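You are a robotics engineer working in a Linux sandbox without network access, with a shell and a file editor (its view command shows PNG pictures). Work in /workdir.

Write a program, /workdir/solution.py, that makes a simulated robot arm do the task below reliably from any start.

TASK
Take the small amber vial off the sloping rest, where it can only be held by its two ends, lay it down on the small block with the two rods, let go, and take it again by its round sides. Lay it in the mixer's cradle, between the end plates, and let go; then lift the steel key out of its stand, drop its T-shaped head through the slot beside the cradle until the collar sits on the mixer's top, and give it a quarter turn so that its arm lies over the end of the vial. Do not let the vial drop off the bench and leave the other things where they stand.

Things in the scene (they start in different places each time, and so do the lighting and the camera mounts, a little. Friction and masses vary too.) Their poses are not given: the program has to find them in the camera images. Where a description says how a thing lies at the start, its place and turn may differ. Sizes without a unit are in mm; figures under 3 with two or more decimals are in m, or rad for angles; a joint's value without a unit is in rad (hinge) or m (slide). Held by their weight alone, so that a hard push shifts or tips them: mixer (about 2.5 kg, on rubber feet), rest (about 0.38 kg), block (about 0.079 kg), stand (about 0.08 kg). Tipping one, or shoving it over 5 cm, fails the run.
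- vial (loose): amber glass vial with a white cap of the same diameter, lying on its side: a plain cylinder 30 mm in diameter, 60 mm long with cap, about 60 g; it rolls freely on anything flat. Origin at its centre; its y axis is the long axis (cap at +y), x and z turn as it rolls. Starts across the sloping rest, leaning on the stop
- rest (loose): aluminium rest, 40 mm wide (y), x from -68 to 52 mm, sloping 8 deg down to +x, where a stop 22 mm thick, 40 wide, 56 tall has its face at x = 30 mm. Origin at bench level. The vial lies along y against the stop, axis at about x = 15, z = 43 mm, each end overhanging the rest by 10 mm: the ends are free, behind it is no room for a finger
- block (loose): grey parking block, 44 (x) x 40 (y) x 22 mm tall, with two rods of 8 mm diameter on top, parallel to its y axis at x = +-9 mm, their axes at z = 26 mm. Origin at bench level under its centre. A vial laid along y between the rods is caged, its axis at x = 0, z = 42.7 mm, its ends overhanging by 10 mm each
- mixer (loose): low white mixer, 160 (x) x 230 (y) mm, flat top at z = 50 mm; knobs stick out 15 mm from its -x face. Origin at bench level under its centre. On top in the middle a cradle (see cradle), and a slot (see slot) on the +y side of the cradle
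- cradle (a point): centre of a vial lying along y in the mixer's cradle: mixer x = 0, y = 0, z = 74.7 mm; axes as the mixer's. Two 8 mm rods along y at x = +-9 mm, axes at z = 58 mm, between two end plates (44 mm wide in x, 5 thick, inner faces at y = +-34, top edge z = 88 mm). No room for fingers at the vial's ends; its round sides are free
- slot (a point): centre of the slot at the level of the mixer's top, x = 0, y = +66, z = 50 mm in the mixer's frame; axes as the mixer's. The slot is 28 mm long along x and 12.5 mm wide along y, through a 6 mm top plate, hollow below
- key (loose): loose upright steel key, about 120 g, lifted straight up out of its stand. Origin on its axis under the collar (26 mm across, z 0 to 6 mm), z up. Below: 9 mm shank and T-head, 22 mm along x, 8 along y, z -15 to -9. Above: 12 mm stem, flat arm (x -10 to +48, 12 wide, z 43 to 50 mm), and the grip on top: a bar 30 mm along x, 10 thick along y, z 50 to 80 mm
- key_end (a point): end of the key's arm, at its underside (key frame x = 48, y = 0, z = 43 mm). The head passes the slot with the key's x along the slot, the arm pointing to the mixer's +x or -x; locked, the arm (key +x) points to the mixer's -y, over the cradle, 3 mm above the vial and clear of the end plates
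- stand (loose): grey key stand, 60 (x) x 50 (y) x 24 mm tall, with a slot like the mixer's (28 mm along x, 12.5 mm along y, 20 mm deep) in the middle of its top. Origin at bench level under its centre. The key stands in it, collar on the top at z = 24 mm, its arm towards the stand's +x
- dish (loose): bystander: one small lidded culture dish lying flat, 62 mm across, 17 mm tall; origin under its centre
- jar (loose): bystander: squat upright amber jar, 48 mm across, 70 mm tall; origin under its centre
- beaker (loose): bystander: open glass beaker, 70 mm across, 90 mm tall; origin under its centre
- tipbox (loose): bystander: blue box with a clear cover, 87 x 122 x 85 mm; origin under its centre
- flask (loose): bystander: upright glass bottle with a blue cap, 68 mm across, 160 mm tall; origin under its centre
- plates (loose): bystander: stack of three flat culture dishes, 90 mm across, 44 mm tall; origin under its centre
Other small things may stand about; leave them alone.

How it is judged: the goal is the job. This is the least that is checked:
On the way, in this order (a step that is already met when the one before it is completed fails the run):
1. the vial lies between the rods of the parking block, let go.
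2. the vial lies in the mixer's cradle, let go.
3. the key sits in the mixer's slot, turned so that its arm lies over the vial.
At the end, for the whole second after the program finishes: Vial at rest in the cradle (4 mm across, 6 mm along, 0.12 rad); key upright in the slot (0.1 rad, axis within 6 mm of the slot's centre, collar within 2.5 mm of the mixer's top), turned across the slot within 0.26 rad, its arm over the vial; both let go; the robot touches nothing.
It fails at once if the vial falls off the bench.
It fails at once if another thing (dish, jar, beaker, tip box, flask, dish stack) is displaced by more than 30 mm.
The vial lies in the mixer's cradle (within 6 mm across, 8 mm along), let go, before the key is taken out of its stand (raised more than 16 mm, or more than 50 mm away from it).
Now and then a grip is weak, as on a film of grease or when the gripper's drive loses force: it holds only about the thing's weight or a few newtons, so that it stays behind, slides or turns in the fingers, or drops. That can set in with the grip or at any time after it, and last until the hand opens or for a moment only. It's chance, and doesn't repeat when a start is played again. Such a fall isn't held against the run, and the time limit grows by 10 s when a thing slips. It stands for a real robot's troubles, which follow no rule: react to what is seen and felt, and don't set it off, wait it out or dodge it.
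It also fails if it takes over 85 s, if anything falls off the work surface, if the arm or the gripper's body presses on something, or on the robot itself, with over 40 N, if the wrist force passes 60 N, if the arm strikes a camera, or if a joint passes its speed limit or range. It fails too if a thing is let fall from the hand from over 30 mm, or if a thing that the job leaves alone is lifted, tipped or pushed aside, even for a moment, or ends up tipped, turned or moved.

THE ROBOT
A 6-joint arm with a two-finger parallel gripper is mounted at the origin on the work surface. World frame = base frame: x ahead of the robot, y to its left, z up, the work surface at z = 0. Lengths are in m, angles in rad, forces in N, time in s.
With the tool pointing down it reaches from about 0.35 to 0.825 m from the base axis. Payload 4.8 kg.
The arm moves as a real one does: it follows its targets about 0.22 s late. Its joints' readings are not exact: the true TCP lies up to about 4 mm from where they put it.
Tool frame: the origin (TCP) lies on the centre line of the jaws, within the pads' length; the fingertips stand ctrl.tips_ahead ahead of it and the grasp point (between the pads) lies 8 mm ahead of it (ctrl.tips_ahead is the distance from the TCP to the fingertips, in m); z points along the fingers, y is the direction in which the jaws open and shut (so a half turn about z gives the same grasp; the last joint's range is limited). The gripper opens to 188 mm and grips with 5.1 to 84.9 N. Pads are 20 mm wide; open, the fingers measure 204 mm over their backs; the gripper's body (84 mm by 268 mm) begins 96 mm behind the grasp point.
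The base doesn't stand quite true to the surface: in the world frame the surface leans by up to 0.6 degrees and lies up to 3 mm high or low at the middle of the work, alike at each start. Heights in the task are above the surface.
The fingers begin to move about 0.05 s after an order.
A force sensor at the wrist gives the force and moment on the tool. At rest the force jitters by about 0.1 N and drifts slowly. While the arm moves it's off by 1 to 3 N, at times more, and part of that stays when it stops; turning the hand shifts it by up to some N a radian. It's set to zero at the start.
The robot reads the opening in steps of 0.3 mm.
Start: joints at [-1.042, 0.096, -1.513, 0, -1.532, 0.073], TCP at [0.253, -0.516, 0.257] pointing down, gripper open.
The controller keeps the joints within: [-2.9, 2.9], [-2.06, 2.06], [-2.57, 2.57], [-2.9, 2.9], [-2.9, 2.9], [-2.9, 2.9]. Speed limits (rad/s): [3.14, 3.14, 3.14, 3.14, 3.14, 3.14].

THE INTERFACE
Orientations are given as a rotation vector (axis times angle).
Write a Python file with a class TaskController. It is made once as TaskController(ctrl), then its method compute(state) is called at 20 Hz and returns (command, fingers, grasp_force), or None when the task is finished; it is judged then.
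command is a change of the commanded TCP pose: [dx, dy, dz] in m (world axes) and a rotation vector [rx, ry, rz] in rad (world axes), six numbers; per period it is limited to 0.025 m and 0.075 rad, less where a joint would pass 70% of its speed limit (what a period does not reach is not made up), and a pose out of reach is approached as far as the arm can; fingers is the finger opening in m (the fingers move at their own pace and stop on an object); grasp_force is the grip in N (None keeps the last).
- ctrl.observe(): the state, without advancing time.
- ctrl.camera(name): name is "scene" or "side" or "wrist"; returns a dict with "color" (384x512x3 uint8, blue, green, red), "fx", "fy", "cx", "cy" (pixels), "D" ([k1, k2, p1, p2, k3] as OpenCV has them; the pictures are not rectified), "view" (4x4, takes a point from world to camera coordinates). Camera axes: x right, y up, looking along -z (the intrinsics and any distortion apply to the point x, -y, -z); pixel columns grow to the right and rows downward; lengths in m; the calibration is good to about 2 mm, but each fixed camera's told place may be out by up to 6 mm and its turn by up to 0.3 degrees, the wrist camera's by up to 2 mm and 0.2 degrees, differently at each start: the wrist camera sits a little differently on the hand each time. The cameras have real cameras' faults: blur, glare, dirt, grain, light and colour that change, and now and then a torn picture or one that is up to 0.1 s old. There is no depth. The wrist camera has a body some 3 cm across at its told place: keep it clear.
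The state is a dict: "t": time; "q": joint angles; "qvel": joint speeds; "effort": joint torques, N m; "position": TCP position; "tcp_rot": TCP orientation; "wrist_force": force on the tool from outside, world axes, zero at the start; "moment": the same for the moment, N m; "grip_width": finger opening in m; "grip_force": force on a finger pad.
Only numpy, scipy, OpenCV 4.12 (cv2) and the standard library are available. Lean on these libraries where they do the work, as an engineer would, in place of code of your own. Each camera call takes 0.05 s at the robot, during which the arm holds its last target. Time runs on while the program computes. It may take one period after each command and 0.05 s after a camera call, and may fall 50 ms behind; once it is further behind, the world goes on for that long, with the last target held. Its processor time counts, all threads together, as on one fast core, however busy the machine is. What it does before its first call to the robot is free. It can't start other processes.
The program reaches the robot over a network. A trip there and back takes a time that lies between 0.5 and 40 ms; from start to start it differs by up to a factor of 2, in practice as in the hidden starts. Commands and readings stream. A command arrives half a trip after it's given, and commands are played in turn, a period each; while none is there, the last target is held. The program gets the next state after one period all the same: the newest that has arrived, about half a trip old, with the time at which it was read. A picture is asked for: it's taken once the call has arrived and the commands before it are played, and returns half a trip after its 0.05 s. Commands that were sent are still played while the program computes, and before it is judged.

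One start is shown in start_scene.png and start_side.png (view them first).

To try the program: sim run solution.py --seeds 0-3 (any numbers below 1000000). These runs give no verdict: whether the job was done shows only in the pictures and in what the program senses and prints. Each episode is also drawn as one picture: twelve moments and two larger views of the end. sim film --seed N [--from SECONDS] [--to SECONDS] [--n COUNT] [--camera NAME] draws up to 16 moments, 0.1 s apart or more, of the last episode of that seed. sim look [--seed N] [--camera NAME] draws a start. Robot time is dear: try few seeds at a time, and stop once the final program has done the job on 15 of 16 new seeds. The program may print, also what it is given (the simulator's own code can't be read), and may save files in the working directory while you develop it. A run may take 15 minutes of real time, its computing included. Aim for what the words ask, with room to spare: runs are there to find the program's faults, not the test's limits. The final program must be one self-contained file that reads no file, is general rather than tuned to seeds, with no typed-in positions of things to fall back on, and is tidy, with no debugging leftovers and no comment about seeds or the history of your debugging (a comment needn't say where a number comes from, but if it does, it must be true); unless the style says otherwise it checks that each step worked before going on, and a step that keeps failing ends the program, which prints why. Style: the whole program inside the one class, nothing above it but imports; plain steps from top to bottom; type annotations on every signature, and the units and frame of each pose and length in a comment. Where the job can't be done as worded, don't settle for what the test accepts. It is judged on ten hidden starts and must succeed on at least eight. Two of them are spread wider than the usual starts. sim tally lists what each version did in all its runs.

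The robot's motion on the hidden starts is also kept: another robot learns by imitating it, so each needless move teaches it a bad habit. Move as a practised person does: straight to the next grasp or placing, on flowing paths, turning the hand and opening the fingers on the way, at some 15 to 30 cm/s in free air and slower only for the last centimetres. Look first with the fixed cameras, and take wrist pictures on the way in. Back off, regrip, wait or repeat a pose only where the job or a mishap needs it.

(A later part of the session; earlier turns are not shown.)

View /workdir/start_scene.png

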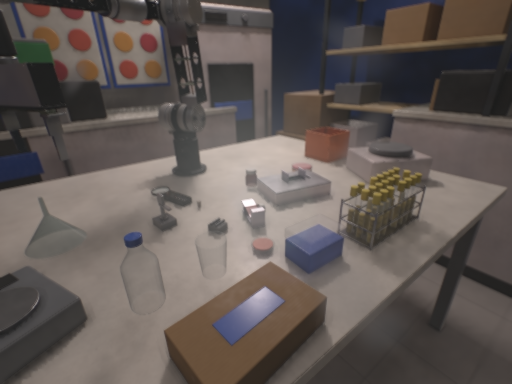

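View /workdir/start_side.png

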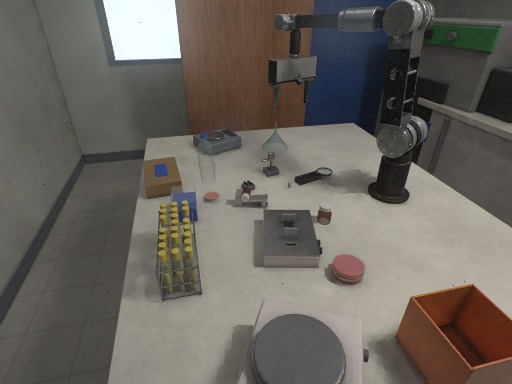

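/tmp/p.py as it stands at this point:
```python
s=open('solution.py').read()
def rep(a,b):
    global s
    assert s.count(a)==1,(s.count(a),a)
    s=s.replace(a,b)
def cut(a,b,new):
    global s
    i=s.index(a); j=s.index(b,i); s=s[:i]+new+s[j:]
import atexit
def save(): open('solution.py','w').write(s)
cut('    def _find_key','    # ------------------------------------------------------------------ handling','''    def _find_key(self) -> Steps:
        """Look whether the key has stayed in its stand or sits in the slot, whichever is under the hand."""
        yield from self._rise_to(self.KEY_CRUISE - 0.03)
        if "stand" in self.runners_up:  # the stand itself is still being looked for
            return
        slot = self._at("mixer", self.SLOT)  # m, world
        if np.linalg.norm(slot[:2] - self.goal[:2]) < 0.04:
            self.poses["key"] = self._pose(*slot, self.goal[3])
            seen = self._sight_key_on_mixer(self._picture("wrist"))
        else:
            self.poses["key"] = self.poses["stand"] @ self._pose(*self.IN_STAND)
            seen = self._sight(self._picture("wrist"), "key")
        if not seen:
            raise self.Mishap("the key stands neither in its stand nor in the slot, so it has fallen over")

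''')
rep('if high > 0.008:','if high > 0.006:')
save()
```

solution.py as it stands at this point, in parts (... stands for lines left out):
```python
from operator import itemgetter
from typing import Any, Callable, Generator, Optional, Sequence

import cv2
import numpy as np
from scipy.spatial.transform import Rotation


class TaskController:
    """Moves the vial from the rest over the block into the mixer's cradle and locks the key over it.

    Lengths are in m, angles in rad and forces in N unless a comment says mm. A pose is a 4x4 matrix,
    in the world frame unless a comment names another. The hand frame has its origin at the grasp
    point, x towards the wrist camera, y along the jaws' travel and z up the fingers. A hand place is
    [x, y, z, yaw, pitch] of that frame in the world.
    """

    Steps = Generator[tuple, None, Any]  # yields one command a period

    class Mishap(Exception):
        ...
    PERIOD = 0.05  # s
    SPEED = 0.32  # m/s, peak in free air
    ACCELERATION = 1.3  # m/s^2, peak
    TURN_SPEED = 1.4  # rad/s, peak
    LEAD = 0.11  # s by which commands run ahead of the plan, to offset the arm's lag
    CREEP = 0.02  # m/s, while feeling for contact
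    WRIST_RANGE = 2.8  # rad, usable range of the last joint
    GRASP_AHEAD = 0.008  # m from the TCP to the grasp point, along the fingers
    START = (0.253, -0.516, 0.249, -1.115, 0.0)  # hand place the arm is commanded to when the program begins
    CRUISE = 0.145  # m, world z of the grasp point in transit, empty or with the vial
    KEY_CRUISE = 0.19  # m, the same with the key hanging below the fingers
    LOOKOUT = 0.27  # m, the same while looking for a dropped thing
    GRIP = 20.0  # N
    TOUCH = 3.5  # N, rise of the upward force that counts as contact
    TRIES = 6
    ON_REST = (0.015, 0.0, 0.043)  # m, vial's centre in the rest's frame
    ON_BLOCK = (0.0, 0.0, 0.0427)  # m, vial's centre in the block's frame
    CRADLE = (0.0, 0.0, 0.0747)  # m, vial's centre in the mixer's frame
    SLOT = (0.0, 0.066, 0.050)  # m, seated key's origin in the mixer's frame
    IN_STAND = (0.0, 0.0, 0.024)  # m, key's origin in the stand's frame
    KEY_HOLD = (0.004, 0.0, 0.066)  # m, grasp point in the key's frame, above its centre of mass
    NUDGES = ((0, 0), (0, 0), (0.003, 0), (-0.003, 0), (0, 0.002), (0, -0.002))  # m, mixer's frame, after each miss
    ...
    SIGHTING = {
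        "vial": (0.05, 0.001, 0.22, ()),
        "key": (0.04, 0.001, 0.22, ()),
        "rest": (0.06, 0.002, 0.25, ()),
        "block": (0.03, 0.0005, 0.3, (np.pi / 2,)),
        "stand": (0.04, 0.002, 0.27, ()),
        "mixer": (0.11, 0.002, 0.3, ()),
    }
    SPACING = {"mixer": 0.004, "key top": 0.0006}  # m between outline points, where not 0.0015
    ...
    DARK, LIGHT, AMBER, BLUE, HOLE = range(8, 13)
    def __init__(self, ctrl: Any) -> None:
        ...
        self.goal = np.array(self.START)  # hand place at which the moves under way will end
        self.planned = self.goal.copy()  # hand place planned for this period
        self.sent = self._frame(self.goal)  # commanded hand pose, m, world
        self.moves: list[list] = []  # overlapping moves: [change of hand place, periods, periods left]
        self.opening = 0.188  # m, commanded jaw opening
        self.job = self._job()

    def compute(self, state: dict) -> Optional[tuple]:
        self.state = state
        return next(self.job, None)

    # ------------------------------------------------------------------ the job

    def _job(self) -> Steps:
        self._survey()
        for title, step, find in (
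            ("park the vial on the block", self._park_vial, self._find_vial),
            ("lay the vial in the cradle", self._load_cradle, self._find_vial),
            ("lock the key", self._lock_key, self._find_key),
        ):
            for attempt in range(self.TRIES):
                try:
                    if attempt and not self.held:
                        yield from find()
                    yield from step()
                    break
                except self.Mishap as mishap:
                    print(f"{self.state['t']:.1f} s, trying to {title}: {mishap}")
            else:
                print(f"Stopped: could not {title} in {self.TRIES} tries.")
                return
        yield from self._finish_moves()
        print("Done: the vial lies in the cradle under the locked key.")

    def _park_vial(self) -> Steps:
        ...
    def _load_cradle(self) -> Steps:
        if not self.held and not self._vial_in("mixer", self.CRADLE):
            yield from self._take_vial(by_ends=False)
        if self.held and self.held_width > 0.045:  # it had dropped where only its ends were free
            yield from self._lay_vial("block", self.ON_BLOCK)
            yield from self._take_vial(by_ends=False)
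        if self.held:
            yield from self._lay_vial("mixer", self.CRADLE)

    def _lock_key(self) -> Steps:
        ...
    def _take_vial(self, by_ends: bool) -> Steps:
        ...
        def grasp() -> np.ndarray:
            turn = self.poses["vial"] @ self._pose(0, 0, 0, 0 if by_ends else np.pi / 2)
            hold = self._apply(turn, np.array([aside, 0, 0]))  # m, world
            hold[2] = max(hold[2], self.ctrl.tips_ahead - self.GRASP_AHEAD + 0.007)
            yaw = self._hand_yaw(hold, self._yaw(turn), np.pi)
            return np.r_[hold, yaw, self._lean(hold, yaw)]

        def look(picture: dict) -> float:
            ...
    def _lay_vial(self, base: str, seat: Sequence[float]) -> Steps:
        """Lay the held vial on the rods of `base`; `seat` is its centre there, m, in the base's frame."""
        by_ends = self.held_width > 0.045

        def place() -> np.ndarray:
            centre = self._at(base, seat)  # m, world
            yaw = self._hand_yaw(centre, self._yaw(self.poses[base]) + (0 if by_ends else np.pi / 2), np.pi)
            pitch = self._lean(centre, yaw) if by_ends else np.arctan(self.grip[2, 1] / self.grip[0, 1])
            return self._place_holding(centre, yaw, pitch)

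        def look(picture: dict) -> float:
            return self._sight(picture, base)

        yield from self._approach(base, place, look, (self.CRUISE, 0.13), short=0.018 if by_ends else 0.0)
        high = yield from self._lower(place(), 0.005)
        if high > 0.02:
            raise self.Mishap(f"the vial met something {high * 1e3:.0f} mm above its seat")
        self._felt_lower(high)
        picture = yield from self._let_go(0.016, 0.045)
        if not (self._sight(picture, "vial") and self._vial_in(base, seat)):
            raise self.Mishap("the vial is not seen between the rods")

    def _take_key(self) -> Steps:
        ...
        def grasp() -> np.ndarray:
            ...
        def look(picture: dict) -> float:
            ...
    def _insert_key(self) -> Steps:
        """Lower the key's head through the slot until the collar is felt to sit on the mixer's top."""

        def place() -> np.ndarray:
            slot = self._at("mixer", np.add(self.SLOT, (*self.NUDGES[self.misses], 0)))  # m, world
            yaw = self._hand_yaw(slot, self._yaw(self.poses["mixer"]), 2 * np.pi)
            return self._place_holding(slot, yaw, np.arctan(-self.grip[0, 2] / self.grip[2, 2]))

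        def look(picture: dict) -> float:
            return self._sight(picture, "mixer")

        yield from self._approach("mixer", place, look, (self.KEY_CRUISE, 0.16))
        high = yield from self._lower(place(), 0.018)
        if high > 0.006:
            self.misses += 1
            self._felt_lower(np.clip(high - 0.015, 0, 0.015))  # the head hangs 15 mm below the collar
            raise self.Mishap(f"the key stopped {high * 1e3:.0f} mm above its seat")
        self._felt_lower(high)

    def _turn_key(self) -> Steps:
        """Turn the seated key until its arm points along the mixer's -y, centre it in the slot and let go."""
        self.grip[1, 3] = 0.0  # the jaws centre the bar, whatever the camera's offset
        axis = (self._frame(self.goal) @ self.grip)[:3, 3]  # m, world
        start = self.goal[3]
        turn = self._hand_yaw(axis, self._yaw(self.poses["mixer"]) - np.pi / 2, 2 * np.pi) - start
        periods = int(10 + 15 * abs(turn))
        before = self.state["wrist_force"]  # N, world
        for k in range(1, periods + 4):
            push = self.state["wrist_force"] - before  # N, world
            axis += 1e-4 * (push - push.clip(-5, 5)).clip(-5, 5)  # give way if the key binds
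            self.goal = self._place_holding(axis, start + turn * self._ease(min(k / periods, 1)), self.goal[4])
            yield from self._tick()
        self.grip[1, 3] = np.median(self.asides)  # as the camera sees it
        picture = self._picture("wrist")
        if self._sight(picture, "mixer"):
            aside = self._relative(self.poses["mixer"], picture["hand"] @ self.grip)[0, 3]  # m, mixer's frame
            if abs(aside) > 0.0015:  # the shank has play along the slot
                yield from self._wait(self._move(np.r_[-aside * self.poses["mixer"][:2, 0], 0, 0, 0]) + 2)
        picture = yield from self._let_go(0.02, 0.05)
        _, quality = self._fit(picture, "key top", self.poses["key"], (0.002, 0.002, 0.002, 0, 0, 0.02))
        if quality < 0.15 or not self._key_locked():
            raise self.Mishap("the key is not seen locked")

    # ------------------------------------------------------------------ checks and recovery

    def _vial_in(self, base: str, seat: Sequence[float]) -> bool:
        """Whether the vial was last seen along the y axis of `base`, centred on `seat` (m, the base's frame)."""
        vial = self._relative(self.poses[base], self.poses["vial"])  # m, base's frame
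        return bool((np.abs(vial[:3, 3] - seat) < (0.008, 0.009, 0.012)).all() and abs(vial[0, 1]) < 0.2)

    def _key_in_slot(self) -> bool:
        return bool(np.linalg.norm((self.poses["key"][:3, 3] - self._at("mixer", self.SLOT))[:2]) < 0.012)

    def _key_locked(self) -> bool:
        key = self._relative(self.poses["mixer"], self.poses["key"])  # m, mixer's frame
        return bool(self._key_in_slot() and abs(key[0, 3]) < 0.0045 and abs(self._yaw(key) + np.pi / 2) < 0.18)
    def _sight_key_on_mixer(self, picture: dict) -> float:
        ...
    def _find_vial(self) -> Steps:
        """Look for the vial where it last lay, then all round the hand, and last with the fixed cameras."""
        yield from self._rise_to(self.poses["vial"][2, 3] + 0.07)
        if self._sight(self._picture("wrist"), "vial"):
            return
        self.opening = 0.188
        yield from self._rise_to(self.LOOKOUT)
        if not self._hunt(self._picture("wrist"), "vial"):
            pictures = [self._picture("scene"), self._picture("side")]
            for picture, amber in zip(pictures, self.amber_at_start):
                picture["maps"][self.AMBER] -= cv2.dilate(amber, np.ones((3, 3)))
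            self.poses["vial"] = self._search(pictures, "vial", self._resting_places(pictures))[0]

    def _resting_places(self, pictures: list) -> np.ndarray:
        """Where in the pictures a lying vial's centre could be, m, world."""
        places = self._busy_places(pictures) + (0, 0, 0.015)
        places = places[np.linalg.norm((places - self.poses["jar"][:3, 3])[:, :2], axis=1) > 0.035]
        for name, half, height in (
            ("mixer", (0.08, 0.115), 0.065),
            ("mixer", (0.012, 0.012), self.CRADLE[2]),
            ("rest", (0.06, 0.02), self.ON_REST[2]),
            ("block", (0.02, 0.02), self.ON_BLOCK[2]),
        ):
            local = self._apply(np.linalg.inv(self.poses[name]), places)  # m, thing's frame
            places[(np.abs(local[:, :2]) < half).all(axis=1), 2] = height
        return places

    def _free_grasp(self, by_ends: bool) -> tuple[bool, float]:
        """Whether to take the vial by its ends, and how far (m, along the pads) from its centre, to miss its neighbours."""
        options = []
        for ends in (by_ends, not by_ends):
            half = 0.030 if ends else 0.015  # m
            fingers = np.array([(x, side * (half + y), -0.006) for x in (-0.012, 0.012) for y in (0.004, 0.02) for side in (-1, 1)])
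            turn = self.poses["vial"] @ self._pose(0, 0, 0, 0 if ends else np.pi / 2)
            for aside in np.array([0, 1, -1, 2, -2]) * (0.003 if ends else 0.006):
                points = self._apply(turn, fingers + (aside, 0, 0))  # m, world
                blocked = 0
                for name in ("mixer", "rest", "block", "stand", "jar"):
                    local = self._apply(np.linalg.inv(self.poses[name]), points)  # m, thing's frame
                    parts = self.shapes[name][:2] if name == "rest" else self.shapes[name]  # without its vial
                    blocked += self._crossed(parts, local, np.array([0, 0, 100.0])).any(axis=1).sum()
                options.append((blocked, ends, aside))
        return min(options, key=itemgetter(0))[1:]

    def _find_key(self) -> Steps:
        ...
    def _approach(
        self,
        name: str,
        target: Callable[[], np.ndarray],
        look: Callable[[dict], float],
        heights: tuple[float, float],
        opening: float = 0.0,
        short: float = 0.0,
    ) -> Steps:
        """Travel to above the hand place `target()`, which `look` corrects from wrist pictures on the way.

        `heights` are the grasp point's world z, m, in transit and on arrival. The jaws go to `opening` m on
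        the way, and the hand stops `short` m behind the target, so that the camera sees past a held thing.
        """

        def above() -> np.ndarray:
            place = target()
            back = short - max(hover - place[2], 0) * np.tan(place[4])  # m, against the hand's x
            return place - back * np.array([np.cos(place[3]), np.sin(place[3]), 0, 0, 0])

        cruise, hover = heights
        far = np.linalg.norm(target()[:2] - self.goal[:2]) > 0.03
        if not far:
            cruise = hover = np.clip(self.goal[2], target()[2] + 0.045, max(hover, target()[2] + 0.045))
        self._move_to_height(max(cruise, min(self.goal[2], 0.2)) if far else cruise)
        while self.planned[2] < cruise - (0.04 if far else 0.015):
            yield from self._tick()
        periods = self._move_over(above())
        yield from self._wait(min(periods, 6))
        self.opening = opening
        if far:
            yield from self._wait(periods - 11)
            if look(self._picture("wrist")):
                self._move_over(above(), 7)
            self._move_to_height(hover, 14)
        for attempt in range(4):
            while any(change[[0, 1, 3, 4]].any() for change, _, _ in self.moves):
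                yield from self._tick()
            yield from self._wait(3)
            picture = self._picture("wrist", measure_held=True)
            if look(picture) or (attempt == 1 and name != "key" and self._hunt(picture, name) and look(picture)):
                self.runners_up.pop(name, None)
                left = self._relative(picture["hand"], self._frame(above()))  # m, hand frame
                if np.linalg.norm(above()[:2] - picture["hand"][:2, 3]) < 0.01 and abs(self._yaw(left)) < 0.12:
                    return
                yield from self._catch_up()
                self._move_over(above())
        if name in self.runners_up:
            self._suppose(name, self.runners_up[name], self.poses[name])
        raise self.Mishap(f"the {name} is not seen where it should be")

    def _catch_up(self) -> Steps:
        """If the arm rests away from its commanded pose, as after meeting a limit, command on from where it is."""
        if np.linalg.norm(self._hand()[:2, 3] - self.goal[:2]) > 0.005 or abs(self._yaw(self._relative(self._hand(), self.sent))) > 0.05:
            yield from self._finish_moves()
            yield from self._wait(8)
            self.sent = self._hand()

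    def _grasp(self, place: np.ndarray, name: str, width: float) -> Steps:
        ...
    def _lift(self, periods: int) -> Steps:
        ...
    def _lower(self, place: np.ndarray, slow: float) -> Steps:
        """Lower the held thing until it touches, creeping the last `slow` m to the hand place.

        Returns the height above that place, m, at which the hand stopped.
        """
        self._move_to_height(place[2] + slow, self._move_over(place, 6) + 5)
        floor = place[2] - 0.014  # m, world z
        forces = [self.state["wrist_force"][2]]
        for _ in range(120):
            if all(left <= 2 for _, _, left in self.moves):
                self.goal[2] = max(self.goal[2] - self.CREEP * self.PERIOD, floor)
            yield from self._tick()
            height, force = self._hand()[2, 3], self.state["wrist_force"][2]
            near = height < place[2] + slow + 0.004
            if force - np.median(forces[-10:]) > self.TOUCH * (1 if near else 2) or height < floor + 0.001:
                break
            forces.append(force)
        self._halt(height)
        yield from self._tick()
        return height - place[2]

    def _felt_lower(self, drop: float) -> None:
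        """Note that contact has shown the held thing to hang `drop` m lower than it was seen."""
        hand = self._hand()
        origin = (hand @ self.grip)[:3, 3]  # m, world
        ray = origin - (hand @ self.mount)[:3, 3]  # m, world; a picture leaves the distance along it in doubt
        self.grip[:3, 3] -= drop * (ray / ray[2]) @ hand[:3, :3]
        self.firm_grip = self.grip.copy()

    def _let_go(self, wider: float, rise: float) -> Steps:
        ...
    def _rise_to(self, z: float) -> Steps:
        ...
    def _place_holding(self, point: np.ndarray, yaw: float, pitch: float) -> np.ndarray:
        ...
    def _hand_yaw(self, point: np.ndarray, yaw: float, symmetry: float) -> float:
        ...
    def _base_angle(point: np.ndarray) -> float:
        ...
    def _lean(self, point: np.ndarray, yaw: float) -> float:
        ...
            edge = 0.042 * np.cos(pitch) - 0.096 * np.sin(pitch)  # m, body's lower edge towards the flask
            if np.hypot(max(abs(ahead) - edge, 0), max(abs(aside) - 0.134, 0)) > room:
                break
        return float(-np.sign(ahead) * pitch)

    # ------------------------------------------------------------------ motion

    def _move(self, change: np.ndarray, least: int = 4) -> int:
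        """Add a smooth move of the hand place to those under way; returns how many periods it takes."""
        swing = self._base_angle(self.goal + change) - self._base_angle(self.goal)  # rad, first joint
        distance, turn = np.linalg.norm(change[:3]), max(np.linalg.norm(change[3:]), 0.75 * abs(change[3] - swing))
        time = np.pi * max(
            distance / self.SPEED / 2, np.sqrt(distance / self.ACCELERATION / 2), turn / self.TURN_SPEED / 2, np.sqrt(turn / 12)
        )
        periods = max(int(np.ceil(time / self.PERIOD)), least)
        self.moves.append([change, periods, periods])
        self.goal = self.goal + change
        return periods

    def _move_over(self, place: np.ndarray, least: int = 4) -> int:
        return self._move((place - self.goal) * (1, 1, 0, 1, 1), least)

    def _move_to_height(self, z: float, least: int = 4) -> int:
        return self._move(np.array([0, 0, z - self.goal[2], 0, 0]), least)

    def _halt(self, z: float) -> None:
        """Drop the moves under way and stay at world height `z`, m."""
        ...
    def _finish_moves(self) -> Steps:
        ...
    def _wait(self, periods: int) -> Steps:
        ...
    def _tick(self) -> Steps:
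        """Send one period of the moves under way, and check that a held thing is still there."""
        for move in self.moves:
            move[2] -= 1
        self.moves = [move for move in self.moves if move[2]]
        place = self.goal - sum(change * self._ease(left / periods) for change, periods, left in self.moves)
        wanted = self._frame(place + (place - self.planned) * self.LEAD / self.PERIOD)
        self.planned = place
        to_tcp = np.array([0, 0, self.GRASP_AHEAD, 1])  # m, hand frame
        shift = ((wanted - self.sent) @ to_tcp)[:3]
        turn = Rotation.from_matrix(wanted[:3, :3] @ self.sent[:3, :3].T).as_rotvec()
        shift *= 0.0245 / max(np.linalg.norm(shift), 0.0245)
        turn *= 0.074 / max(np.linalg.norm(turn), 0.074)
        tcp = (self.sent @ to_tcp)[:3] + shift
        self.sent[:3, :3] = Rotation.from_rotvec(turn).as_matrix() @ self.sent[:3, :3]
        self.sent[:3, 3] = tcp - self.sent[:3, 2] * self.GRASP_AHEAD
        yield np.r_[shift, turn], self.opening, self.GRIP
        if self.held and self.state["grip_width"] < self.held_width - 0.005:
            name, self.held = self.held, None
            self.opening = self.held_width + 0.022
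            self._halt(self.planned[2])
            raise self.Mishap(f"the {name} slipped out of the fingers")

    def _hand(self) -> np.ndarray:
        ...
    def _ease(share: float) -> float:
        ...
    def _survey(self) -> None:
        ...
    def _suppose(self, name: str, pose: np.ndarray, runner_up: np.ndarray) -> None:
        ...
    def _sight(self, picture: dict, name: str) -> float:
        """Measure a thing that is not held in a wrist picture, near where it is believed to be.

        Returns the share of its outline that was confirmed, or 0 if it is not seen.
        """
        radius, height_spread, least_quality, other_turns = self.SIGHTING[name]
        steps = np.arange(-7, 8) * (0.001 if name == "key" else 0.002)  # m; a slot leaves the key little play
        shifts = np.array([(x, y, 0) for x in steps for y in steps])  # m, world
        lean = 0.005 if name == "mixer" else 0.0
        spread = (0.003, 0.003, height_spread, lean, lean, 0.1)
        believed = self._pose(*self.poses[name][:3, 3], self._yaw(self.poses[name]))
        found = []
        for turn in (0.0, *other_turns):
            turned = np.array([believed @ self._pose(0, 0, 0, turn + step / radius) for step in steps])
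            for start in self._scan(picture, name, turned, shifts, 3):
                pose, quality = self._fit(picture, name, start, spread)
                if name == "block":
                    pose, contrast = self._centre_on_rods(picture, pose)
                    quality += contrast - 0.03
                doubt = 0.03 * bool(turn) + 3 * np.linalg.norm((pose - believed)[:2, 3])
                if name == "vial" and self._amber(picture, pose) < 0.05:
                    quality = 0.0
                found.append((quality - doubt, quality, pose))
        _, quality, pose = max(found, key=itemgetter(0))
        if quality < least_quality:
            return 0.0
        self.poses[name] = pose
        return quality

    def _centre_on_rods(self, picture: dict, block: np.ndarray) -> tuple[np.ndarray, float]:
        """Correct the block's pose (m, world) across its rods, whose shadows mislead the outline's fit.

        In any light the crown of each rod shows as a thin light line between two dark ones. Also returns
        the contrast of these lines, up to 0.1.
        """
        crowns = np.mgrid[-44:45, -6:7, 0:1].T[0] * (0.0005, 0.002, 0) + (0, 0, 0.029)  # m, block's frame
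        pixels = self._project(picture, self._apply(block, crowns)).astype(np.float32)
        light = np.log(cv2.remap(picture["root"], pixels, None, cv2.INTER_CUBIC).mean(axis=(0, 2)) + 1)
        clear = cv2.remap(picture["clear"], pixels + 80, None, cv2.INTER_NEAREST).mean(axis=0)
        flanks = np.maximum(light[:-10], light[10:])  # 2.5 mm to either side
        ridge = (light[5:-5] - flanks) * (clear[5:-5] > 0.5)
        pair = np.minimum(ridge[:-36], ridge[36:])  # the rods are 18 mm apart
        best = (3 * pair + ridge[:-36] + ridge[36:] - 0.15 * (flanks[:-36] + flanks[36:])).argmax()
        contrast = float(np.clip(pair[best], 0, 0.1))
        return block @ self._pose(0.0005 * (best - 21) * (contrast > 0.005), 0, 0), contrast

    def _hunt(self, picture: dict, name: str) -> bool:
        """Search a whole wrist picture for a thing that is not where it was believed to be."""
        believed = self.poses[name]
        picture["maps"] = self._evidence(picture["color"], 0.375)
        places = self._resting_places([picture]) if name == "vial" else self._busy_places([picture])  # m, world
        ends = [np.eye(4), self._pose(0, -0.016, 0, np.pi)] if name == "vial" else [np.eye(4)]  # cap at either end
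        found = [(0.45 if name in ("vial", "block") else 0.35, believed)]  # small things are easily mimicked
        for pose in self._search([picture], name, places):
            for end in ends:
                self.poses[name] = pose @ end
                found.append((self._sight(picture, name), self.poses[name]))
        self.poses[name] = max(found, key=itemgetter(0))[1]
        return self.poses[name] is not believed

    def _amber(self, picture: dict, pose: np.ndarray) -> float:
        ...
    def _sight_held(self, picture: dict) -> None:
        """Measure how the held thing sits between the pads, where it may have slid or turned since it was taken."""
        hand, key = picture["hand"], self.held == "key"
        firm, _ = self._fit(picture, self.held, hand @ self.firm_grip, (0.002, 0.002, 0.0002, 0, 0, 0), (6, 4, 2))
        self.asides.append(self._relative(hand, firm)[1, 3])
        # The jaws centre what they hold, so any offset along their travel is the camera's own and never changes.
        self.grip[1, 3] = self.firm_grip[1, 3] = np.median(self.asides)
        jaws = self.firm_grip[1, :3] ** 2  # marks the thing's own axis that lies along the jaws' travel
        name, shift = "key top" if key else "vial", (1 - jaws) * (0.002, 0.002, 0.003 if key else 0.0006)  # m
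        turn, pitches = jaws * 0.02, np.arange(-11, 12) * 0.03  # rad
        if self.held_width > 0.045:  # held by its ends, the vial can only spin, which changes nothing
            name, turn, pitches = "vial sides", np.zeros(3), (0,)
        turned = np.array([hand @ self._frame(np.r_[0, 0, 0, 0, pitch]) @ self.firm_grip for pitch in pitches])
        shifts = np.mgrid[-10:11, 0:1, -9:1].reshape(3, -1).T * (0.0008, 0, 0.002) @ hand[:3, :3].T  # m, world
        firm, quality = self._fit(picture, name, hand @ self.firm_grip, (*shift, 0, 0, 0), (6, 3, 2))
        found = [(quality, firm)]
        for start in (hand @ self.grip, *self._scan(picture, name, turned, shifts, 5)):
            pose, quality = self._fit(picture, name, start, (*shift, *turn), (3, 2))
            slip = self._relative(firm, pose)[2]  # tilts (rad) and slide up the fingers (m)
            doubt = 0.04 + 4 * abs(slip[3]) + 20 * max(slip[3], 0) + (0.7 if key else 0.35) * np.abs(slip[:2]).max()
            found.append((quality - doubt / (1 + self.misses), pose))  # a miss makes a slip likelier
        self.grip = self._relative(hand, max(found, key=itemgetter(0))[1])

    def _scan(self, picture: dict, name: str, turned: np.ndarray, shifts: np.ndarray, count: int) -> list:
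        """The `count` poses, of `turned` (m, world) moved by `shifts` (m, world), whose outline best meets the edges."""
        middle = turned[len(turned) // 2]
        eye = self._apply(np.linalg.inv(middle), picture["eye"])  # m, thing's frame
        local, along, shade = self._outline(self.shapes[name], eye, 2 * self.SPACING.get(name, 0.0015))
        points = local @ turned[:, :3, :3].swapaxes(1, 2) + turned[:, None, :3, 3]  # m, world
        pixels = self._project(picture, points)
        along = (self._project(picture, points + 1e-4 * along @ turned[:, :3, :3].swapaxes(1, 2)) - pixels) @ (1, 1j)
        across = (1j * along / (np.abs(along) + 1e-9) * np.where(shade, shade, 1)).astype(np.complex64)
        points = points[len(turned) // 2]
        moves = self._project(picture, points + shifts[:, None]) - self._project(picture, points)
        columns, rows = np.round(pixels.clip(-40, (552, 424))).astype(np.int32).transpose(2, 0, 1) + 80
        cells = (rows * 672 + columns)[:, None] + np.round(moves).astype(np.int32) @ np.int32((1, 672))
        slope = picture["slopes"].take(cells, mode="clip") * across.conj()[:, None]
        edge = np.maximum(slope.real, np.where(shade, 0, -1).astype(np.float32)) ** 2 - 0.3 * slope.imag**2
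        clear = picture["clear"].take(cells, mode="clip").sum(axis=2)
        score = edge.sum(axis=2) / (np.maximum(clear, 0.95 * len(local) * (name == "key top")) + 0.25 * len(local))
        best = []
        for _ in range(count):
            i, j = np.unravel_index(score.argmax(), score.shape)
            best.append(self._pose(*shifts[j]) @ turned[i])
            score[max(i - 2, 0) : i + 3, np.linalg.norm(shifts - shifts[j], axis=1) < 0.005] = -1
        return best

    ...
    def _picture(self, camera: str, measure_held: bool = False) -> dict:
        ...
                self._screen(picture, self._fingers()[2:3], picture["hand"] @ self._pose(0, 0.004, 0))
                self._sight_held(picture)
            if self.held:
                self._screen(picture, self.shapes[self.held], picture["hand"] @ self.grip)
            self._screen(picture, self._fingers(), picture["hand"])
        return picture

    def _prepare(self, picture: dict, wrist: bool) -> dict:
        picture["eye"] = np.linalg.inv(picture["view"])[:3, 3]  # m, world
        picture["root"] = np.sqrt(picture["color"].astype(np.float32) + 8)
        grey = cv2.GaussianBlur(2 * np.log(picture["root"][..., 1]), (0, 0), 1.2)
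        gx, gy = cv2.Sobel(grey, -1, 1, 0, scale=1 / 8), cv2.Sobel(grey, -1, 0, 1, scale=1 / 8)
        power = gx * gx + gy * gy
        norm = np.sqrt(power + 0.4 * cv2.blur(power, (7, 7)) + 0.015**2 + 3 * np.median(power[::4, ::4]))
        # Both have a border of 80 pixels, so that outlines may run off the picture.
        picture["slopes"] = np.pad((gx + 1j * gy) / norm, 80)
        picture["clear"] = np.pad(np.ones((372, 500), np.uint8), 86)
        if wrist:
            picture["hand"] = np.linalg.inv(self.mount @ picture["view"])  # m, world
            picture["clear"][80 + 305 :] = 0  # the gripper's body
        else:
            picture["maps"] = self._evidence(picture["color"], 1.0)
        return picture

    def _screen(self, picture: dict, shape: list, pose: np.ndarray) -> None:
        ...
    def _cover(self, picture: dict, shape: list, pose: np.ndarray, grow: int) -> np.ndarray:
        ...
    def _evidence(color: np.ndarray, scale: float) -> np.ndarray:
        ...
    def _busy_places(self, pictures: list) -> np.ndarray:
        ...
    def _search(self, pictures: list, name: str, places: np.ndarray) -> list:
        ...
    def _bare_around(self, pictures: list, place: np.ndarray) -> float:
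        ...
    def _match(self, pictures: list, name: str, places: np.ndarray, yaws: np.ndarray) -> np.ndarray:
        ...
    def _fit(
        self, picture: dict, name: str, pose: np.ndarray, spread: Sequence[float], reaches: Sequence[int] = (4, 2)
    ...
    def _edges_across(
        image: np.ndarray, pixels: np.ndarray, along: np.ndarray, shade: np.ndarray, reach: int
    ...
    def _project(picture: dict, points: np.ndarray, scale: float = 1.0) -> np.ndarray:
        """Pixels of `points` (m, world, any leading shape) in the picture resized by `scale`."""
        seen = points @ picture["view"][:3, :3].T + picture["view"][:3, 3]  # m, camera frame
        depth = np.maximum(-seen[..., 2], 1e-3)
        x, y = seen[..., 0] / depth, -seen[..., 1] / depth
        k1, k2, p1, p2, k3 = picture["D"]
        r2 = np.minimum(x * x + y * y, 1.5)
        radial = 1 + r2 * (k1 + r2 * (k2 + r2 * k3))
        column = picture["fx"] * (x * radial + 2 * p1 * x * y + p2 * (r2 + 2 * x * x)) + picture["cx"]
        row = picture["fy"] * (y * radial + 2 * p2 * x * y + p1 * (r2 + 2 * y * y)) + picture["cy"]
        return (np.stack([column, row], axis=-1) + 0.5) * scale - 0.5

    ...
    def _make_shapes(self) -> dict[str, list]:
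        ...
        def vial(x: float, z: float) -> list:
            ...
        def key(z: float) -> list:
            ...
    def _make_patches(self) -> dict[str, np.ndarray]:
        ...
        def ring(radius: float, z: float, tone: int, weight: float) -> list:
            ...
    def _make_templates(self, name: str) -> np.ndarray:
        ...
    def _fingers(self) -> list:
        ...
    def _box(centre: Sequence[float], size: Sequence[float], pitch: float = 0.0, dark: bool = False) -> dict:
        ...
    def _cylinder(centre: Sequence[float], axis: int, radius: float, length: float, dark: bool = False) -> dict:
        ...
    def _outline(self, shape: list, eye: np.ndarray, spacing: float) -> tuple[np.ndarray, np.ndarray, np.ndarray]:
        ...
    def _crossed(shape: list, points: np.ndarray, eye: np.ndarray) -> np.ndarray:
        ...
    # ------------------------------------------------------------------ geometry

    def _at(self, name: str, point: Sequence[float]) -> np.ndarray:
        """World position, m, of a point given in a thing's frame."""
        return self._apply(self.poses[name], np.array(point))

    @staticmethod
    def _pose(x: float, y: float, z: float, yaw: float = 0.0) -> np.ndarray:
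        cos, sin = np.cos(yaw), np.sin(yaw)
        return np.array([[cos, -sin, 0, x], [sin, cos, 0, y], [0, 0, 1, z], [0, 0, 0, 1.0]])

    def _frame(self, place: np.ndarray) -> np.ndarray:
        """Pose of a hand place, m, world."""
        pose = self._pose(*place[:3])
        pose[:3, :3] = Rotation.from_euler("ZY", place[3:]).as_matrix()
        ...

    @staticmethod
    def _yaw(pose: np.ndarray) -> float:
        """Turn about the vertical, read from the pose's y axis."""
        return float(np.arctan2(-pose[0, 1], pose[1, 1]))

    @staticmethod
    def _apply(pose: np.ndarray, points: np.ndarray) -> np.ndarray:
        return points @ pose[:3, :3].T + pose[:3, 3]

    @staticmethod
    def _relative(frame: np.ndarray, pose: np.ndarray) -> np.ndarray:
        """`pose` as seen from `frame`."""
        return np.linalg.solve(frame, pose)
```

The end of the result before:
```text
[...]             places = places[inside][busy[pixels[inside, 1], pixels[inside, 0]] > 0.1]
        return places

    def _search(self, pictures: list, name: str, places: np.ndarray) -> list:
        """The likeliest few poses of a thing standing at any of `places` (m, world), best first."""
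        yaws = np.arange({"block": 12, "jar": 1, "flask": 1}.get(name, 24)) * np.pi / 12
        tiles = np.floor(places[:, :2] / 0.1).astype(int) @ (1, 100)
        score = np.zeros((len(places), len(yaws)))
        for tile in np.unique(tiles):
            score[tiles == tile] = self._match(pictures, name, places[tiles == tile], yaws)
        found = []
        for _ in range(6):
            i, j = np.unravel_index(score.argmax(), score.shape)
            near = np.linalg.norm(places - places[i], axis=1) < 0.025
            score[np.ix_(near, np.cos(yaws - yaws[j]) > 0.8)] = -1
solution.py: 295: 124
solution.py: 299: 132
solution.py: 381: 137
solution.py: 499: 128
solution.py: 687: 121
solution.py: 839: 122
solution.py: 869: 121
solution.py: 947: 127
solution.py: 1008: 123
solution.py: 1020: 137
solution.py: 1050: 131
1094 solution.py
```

```bash
cd /workdir && cat /tmp/lib.py - > /tmp/p.py <<'E'
# logic
rep('''        if self._sight(self._picture("wrist"), "vial"):
            return''','''        if self._sight(self._picture("wrist"), "vial") > 0.4:
            return''')
rep('''        yield from self._approach(base, place, look, (self.CRUISE, 0.13), short=0.018 if by_ends else 0.0)
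''','''        short = 0.0 if base == "mixer" else 0.018 if by_ends else 0.045  # m, so that the vial does not hide the block
        yield from self._approach(base, place, look, (self.CRUISE, 0.13), short=short)
''')
rep('''        self._move_to_height(max(cruise, min(self.goal[2], 0.2)) if far else cruise)
''','''        height = max(cruise, min(self.goal[2], 0.2)) if far else cruise  # m, world z
        self._move_to_height(height, 20 if far and height < self.goal[2] - 0.03 else 4)
''')
rep('if self.held and self.held_width > 0.045:  #','if self._held_by_ends():  #')
rep('by_ends = self.held_width > 0.045','by_ends = self._held_by_ends()')
rep('if self.held_width > 0.045:  # held by its ends, the vial can only spin, which changes nothing','if self._held_by_ends():  # a turn about the jaws\' axis is then a mere spin')
rep('''    def _key_in_slot(self)''','''    def _held_by_ends(self) -> bool:
        return self.held == "vial" and self.held_width > 0.045  # m

    def _key_in_slot(self)''')
# tidy
rep('''    Lengths are in m, angles in rad and forces in N unless a comment says mm. A pose is a 4x4 matrix,
''','''    Things are found roughly in the two fixed cameras, then measured with the wrist camera on the way in by
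    fitting their outlines to the picture's edges. Heights are settled by touch.

    Lengths are in m, angles in rad and forces in N unless a comment says mm. A pose is a 4x4 matrix,
''')
rep('"""Moves the vial from the rest over the block into','"""Moves the vial from the rest by way of the block into')
rep('''    def compute(self, state: dict) -> Optional[tuple]:
''','''    def compute(self, state: dict) -> Optional[tuple]:
        """The next command (change of TCP pose in m and rad, world axes; opening, m; grip, N), or None at the end."""
''')
rep('''    def _job(self) -> Steps:
''','''    def _job(self) -> Steps:
        """The three steps in turn. After a mishap the thing is found again and its step taken up where it stands."""
''')
rep('''            hold[2] = max(hold[2], self.ctrl.tips_ahead - self.GRASP_AHEAD + 0.007)
            yaw = self._hand_yaw(hold, self._yaw(turn), np.pi)''','''            hold[2] = max(hold[2], self.ctrl.tips_ahead - self.GRASP_AHEAD + 0.007)  # fingertips off the bench
            yaw = self._hand_yaw(hold, self._yaw(level), np.pi)''')
rep('''            turn = self.poses["vial"] @ self._pose(0, 0, 0, 0 if by_ends else np.pi / 2)
            hold = self._apply(turn,''','''            level = self.poses["vial"] @ self._pose(0, 0, 0, 0 if by_ends else np.pi / 2)  # hand pose, m, world
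            hold = self._apply(level,''')
rep('high = yield from self._lower(place(), 0.005)','high = yield from self._lower(place(), 0.005)  # m above the seat')
rep('high = yield from self._lower(place(), 0.018)','high = yield from self._lower(place(), 0.018)  # m above the seat')
rep('''        start = self.goal[3]
        turn =''','''        start = self.goal[3]  # rad, world yaw
        turn =''')
cut('    def _free_grasp','                blocked = 0','''    def _free_grasp(self, by_ends: bool) -> tuple[bool, float]:
        """How to take the vial so that the fingers miss its neighbours.

        Returns whether by its ends, and how far off its centre, m, along the hand's x.
        """
        options = []
        for ends in (by_ends, not by_ends):
            across = np.outer((-1, 1), np.add((0.004, 0.02), 0.030 if ends else 0.015)).ravel()  # m, hand's y
            fingers = np.array([(x, y, -0.006) for x in (-0.012, 0.012) for y in across])  # m, hand frame
            level = self.poses["vial"] @ self._pose(0, 0, 0, 0 if ends else np.pi / 2)  # hand pose, m, world
            for aside in np.array([0, 1, -1, 2, -2]) * (0.003 if ends else 0.006):
                points = self._apply(level, fingers + (aside, 0, 0))  # m, world
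''')
rep('''                    blocked += self._crossed(parts, local, np.array([0, 0, 100.0])).any(axis=1).sum()
''','''                    blocked += self._crossed(parts, local, np.array([0, 0, 100.0])).any(axis=1).sum()  # from above
''')
rep('''        for name, half, height in (
''','''        # Half length and width of what it could lie on (m, that thing's frame), and its centre's world z there, m.
        for name, half, height in (
''')
rep('''        if np.linalg.norm(self._hand()[:2, 3] - self.goal[:2]) > 0.005 or abs(self._yaw(self._relative(self._hand(), self.sent))) > 0.05:
''','''        hand = self._hand()  # m, world
        if np.linalg.norm(hand[:2, 3] - self.goal[:2]) > 0.005 or abs(self._yaw(self._relative(hand, self.sent))) > 0.05:
''')
rep('''        if np.linalg.norm(hand[:2, 3] - self.goal[:2]) > 0.005 or abs(self._yaw(self._relative(hand, self.sent))) > 0.05:
''','''        turn = self._yaw(self._relative(hand, self.sent))  # rad
        if np.linalg.norm(hand[:2, 3] - self.goal[:2]) > 0.005 or abs(turn) > 0.05:
''')
rep('''        time = np.pi * max(
            distance / self.SPEED / 2, np.sqrt(distance / self.ACCELERATION / 2), turn / self.TURN_SPEED / 2, np.sqrt(turn / 12)
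        )
        periods = max(int(np.ceil(time / self.PERIOD)), least)
''','''        for_speed = max(distance / self.SPEED, turn / self.TURN_SPEED) * np.pi / 2  # s
        for_acceleration = np.sqrt(max(distance / self.ACCELERATION, turn / self.TURN_ACCELERATION) / 2) * np.pi  # s
        periods = max(int(np.ceil(max(for_speed, for_acceleration) / self.PERIOD)), least)
''')
rep('''    LEAD =''','''    TURN_ACCELERATION = 6.0  # rad/s^2, peak
    LEAD =''')
rep('''"""Add a smooth move of the hand place to those under way; returns how many periods it takes."""''','''"""Add a smooth `change` of the hand place (m and rad, world) to those under way; returns its periods."""''')
rep('''least: int = 4) -> int:
        return self._move((place''','''least: int = 4) -> int:
        """Move to a hand place (m and rad, world) in all but height, in at least `least` periods."""
        return self._move((place''')
rep('''least: int = 4) -> int:
        return self._move(np.array''','''least: int = 4) -> int:
        """Move to world height `z`, m, in at least `least` periods."""
        return self._move(np.array''')
rep('''        wanted = self._frame(place + (place - self.planned) * self.LEAD / self.PERIOD)
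''','''        wanted = self._frame(place + (place - self.planned) * self.LEAD / self.PERIOD)  # m, world
''')
rep('''        shift = ((wanted - self.sent) @ to_tcp)[:3]
''','''        shift = ((wanted - self.sent) @ to_tcp)[:3]  # m, world
''')
rep('''        tcp = (self.sent @ to_tcp)[:3] + shift
''','''        tcp = (self.sent @ to_tcp)[:3] + shift  # m, world
''')
rep('''            height, force = self._hand()[2, 3], self.state["wrist_force"][2]
''','''            height, force = self._hand()[2, 3], self.state["wrist_force"][2]  # m and N, world z
''')
rep('''        hand = self._hand()
        origin''','''        hand = self._hand()  # m, world
        origin''')
rep('''        In any light the crown of each rod shows as a thin light line between two dark ones. Also returns
        the contrast of these lines, up to 0.1.''','''        The crown of each rod shows as a thin light line between two dark ones. Also returns the contrast
        of these lines, up to 0.1.''')
rep('''        believed = self.poses[name]
''','''        believed = self.poses[name]  # m, world
''')
rep('''self._yaw(self.poses[name]))
        found''','''self._yaw(self.poses[name]))  # m, world
        found''')
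rep('''        spread = (0.003, 0.003, height_spread, lean, lean, 0.1)
''','''        spread = (0.003, 0.003, height_spread, lean, lean, 0.1)  # m and rad, thing's frame
''')
rep('''"""The `count` poses, of `turned` (m, world) moved by `shifts` (m, world), whose outline best meets the edges."""''','''"""The `count` poses, of `turned` moved by `shifts` (both m, world), whose outline best meets the edges."""''')
rep('''    def _prepare(self, picture: dict, wrist: bool) -> dict:
''','''    def _prepare(self, picture: dict, wrist: bool) -> dict:
        """Add to a picture what the searches need: its eye point, its edges, and which pixels are clear to use."""
''')
rep('''        """Pixels of `points` (m, world, any leading shape) in the picture resized by `scale`."""
''','''        """Pixels of `points` (m, world, any leading shape) in the picture resized by `scale`.

        Unlike cv2.projectPoints, this spends no time on derivatives and keeps points far out of view outside.
        """
''')
rep('''    def _pose(x: float, y: float, z: float, yaw: float = 0.0) -> np.ndarray:
''','''    def _pose(x: float, y: float, z: float, yaw: float = 0.0) -> np.ndarray:
        """An upright pose from a position (m) and a turn about z (rad), in the frame these are given in."""
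''')
rep('''points: np.ndarray) -> np.ndarray:
        return points @ pose''','''points: np.ndarray) -> np.ndarray:
        """`points` (m, in the frame that `pose` places) in the frame that `pose` is given in."""
        return points @ pose''')
rep('"""`pose` as seen from `frame`."""','"""`pose` as seen from `frame`, both given in m in the same frame."""')
save()
E
python3 /tmp/p.py; awk 'length>120{print FNR": "$0}' solution.py; grep -n "lambda\|dbg\|print(" solution.py; sed -n '/def _search/,/def _edges_across/p;/def _make_shapes/,/def _make_patches/p' solution.py
```

```text
858:             anchors = self._project(picture, np.vstack([centre, places]) + patches[:, :3].mean(axis=0) * (0, 0, 1), scale)
888:             jacobian = ((self._project(picture, points + 1e-4 * motions) - pixels) * across).sum(axis=2).T * 1e4 * spread
969:             "block": [box((0, 0, 11), (44, 40, 22), dark=True), *(cylinder((x, 0, 26), 1, 4, 40, dark=True) for x in (-9, 9))],
1030:         return {"planes": np.c_[normals, normals @ centre + np.tile(half, 2)], "edges": edges, "round": None, "dark": dark}
1042:         return {"planes": planes, "edges": np.vstack([rim - half * w, rim + half * w]), "round": (centre, w, radius, half), "dark": dark}
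1072:         inside = [self._crossed(shape, 2 * (points + side * right) - eye, eye)[np.arange(len(points)), owners] for side in (-1, 1)]
113:                    print(f"{self.state['t']:.1f} s, trying to {title}: {mishap}")
115:                print(f"Stopped: could not {title} in {self.TRIES} tries.")
118:        print("Done: the vial lies in the cradle under the locked key.")
    def _search(self, pictures: list, name: str, places: np.ndarray) -> list:
        """The likeliest few poses of a thing standing at any of `places` (m, world), best first."""
        yaws = np.arange({"block": 12, "jar": 1, "flask": 1}.get(name, 24)) * np.pi / 12
        tiles = np.floor(places[:, :2] / 0.1).astype(int) @ (1, 100)
        score = np.zeros((len(places), len(yaws)))
        for tile in np.unique(tiles):
            score[tiles == tile] = self._match(pictures, name, places[tiles == tile], yaws)
        found = []
        for _ in range(6):
            i, j = np.unravel_index(score.argmax(), score.shape)
            near = np.linalg.norm(places - places[i], axis=1) < 0.025
            score[np.ix_(near, np.cos(yaws - yaws[j]) > 0.8)] = -1
            fine_places = places[i] + np.mgrid[-3:4, -3:4, 0:1].reshape(3, -1).T * 0.0025
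            fine_yaws = yaws[j] + (np.linspace(-0.2, 0.2, 9) + [[0], [np.pi]]).ravel()
            # Between two turns that look alike from afar, the one facing away from the robot is preferred.
            fine = self._match(pictures, name, fine_places, fine_yaws) + 0.03 * np.cos(fine_yaws)
            i, j = np.unravel_index(fine.argmax(), fine.shape)
            alone = self._bare_around(pictures, fine_places[i]) if name == "block" else 0.0
            found.append((fine[i, j] + 0.3 * alone, self._pose(*fine_places[i], fine_yaws[j])))
        return [pose for _, pose in sorted(found, key=itemgetter(0), reverse=True)]

    def _bare_around(self, pictures: list, place: np.ndarray) -> float:
        """How light (0 to 1) the bench is all round `place` (m, world); low at the end of a long dark thing."""
        angles = np.arange(24) * np.pi / 12
        ring = place + np.c_[0.045 * np.cos(angles), 0.045 * np.sin(angles), np.full(24, 0.008)]  # m, world
        light = []
        for picture in pictures:
            scale = picture["maps"].shape[2] / 512
            columns, rows = (self._project(picture, ring).clip(0, (511, 383)) * scale).astype(int).T
            light.append(picture["maps"][self.LIGHT, rows, columns])
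        return float(np.max(light, axis=0).min())

    def _match(self, pictures: list, name: str, places: np.ndarray, yaws: np.ndarray) -> np.ndarray:
        """Score of a thing's template for each of the nearby `places` (m, world) and each yaw."""
        centre, patches = places.mean(axis=0), self.patches[name]
        turns = Rotation.from_euler("z", -yaws).as_matrix()
        score = 0
        for picture in pictures:
            _, rows, columns = picture["maps"].shape
            scale = columns / 512
            x, y, z = picture["eye"] - centre
            elevation = int(np.clip(round(np.degrees(np.arctan2(z, np.hypot(x, y))) / 10) - 2, 0, 6))
            azimuth = np.round((np.arctan2(y, x) - yaws) * 18 / np.pi).astype(int) % 36
            strokes = self._project(picture, self.templates[name][elevation, azimuth] @ turns[:, None] + centre, scale)
            along = strokes[:, 1] - strokes[:, 0]
            directions = np.round(np.arctan2(along[..., 0], -along[..., 1]) * 8 / np.pi).astype(int) % 8
            pixels = np.hstack([strokes[:, 0], self._project(picture, patches[:, :3] @ turns + centre, scale)])
            channels = np.hstack([directions, np.tile(patches[:, 3].astype(int), (len(yaws), 1))])
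            weights = np.r_[np.full(along.shape[1], 1 / along.shape[1]), patches[:, 4]].astype(np.float32)
            # Over a small area a change of place only shifts the template in the picture.
            anchors = self._project(picture, np.vstack([centre, places]) + patches[:, :3].mean(axis=0) * (0, 0, 1), scale)
            shifts = np.round(anchors[1:]).astype(int) @ (1, columns)
            cells = np.round(pixels - anchors[0]).astype(int) @ (1, columns) + channels * rows * columns
            score = score + picture["maps"].take(shifts[:, None, None] + cells, mode="clip") @ weights
        return score / len(pictures)

    def _fit(
        self, picture: dict, name: str, pose: np.ndarray, spread: Sequence[float], reaches: Sequence[int] = (4, 2)
    ) -> tuple[np.ndarray, float]:
        """Pull a shape's outline from `pose` (m, world) onto the picture's edges.

        `spread` is how unsure the pose is along (m) and about (rad) the thing's own axes; `reaches` are
        the search distances of the passes, in pixels. Returns the pose and the share of outline confirmed.
        """
        spread, moved = np.array(spread), np.zeros(6)
        for reach in reaches:
            eye = self._apply(np.linalg.inv(pose), picture["eye"])  # m, thing's frame
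            local, along, shade = self._outline(self.shapes[name], eye, self.SPACING.get(name, 0.0015))
            points = self._apply(pose, local)  # m, world
            pixels = self._project(picture, points)
            along = self._project(picture, points + 1e-4 * along @ pose[:3, :3].T) - pixels
            length = np.linalg.norm(along, axis=1)
            columns, rows = np.round(pixels.clip(0, (511, 383))).astype(int).T + 80
            seen = (picture["clear"][rows, columns] > 0) & (length > 0.03)
            if seen.sum() < 20:
                return pose, 0.0
            local, points, pixels, along = local[seen], points[seen], pixels[seen], along[seen] / length[seen, None]
            across = along[:, ::-1] * (-1, 1)
            axes = np.eye(3)[:, None]
            motions = np.vstack([axes + 0 * local, np.cross(axes, local)]) @ pose[:3, :3].T
            jacobian = ((self._project(picture, points + 1e-4 * motions) - pixels) * across).sum(axis=2).T * 1e4 * spread
            offsets, strengths = self._edges_across(picture["root"], pixels, along, shade[seen], reach)
            step = np.zeros(6)
            for blur in np.linspace(0.6 * reach, max(0.25 * reach, 0.6), 5):
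                likely = strengths * np.exp(-0.5 * ((offsets - (jacobian @ step)[:, None]) / blur) ** 2)
                weights = 0.3 * likely / (likely.sum(axis=1, keepdims=True) + 0.25)
                normal = (jacobian.T * weights.sum(axis=1)) @ jacobian + np.eye(6)
                step = np.linalg.solve(normal, jacobian.T @ (weights * offsets).sum(axis=1) - moved)
            moved += step
            change = self._pose(*(step * spread)[:3])
            change[:3, :3] = Rotation.from_rotvec((step * spread)[3:]).as_matrix()
            pose = pose @ change
        expected = len(seen) * {"block": 0.85, "key top": 0.95}.get(name, 0.5)  # hiding points must not pay
        return pose, float(likely.max(axis=1).sum() / max(seen.sum(), expected))

    @staticmethod
    def _edges_across(
    def _make_shapes(self) -> dict[str, list]:
        """Each thing as boxes and cylinders, written in mm in its own frame."""
        box, cylinder = self._box, self._cylinder

        def vial(x: float, z: float) -> list:
            return [cylinder((x, -8, z), 1, 15, 44, dark=True), cylinder((x, 22, z), 1, 15, 16)]

        def key(z: float) -> list:
            return [
                box((0, 0, z - 12), (22, 8, 6)),
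                cylinder((0, 0, z + 3), 2, 13, 6),
                cylinder((0, 0, z + 24.5), 2, 6, 37),
                box((19, 0, z + 46.5), (58, 12, 7)),
                box((0, 0, z + 65), (30, 10, 30)),
            ]

        # The edges of the key that the wrist camera sees between the closed fingers. Bevelled edges show
        # as two lines; the bar's rear edge tells the most about the key's height and counts fourfold.
        collar = [(13 * np.cos(angle), 13 * np.sin(angle), 4) for angle in np.linspace(0.65, 2.45, 10)]
        ends = ((48, 4, 45), (46.8, 4, 50), (15, 3, 50), (15, 3, 78.8), (13.8, 3, 80), *[(-15, 0, 78.8)] * 4)
        lines = [((x, -3.5, z), (x, y, z)) for x, y, z in ends] + list(zip(collar, collar[1:]))
        nowhere = np.array([[0, 0, 1, -1.0]])  # lines hide nothing

        return {
            "key top": [{"planes": nowhere, "edges": np.array(lines) / 1e3, "round": None, "dark": False}],
            "vial": vial(0, 0),
            "vial sides": [{**vial(0, 0)[0], "edges": np.zeros((0, 2, 3))}],
            "key": key(0),
            "rest": [box((41, 0, 28), (22, 40, 56)), box((-19, 0, 29.6), (99, 40, 6), 8), *vial(15, 43)],
            "block": [box((0, 0, 11), (44, 40, 22), dark=True), *(cylinder((x, 0, 26), 1, 4, 40, dark=True) for x in (-9, 9))],
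            "stand": [box((0, 0, 12), (60, 50, 24), dark=True), *key(24)],
            "mixer": [
                box((0, 0, 25), (160, 230, 50)),
                box((0, 66, 49.5), (28, 12.5, 1), dark=True),
                *(box((0, y, 69), (44, 5, 38)) for y in (-36.5, 36.5)),
                *(cylinder((x, 0, 58), 1, 4, 68, dark=True) for x in (-9, 9)),
            ],
            "jar": [cylinder((0, 0, 27), 2, 24, 54), cylinder((0, 0, 62), 2, 23, 16)],
            "flask": [cylinder((0, 0, 151), 2, 17, 18), cylinder((0, 0, 52), 2, 34, 104)],
        }

    def _make_patches(self) -> dict[str, np.ndarray]:
```

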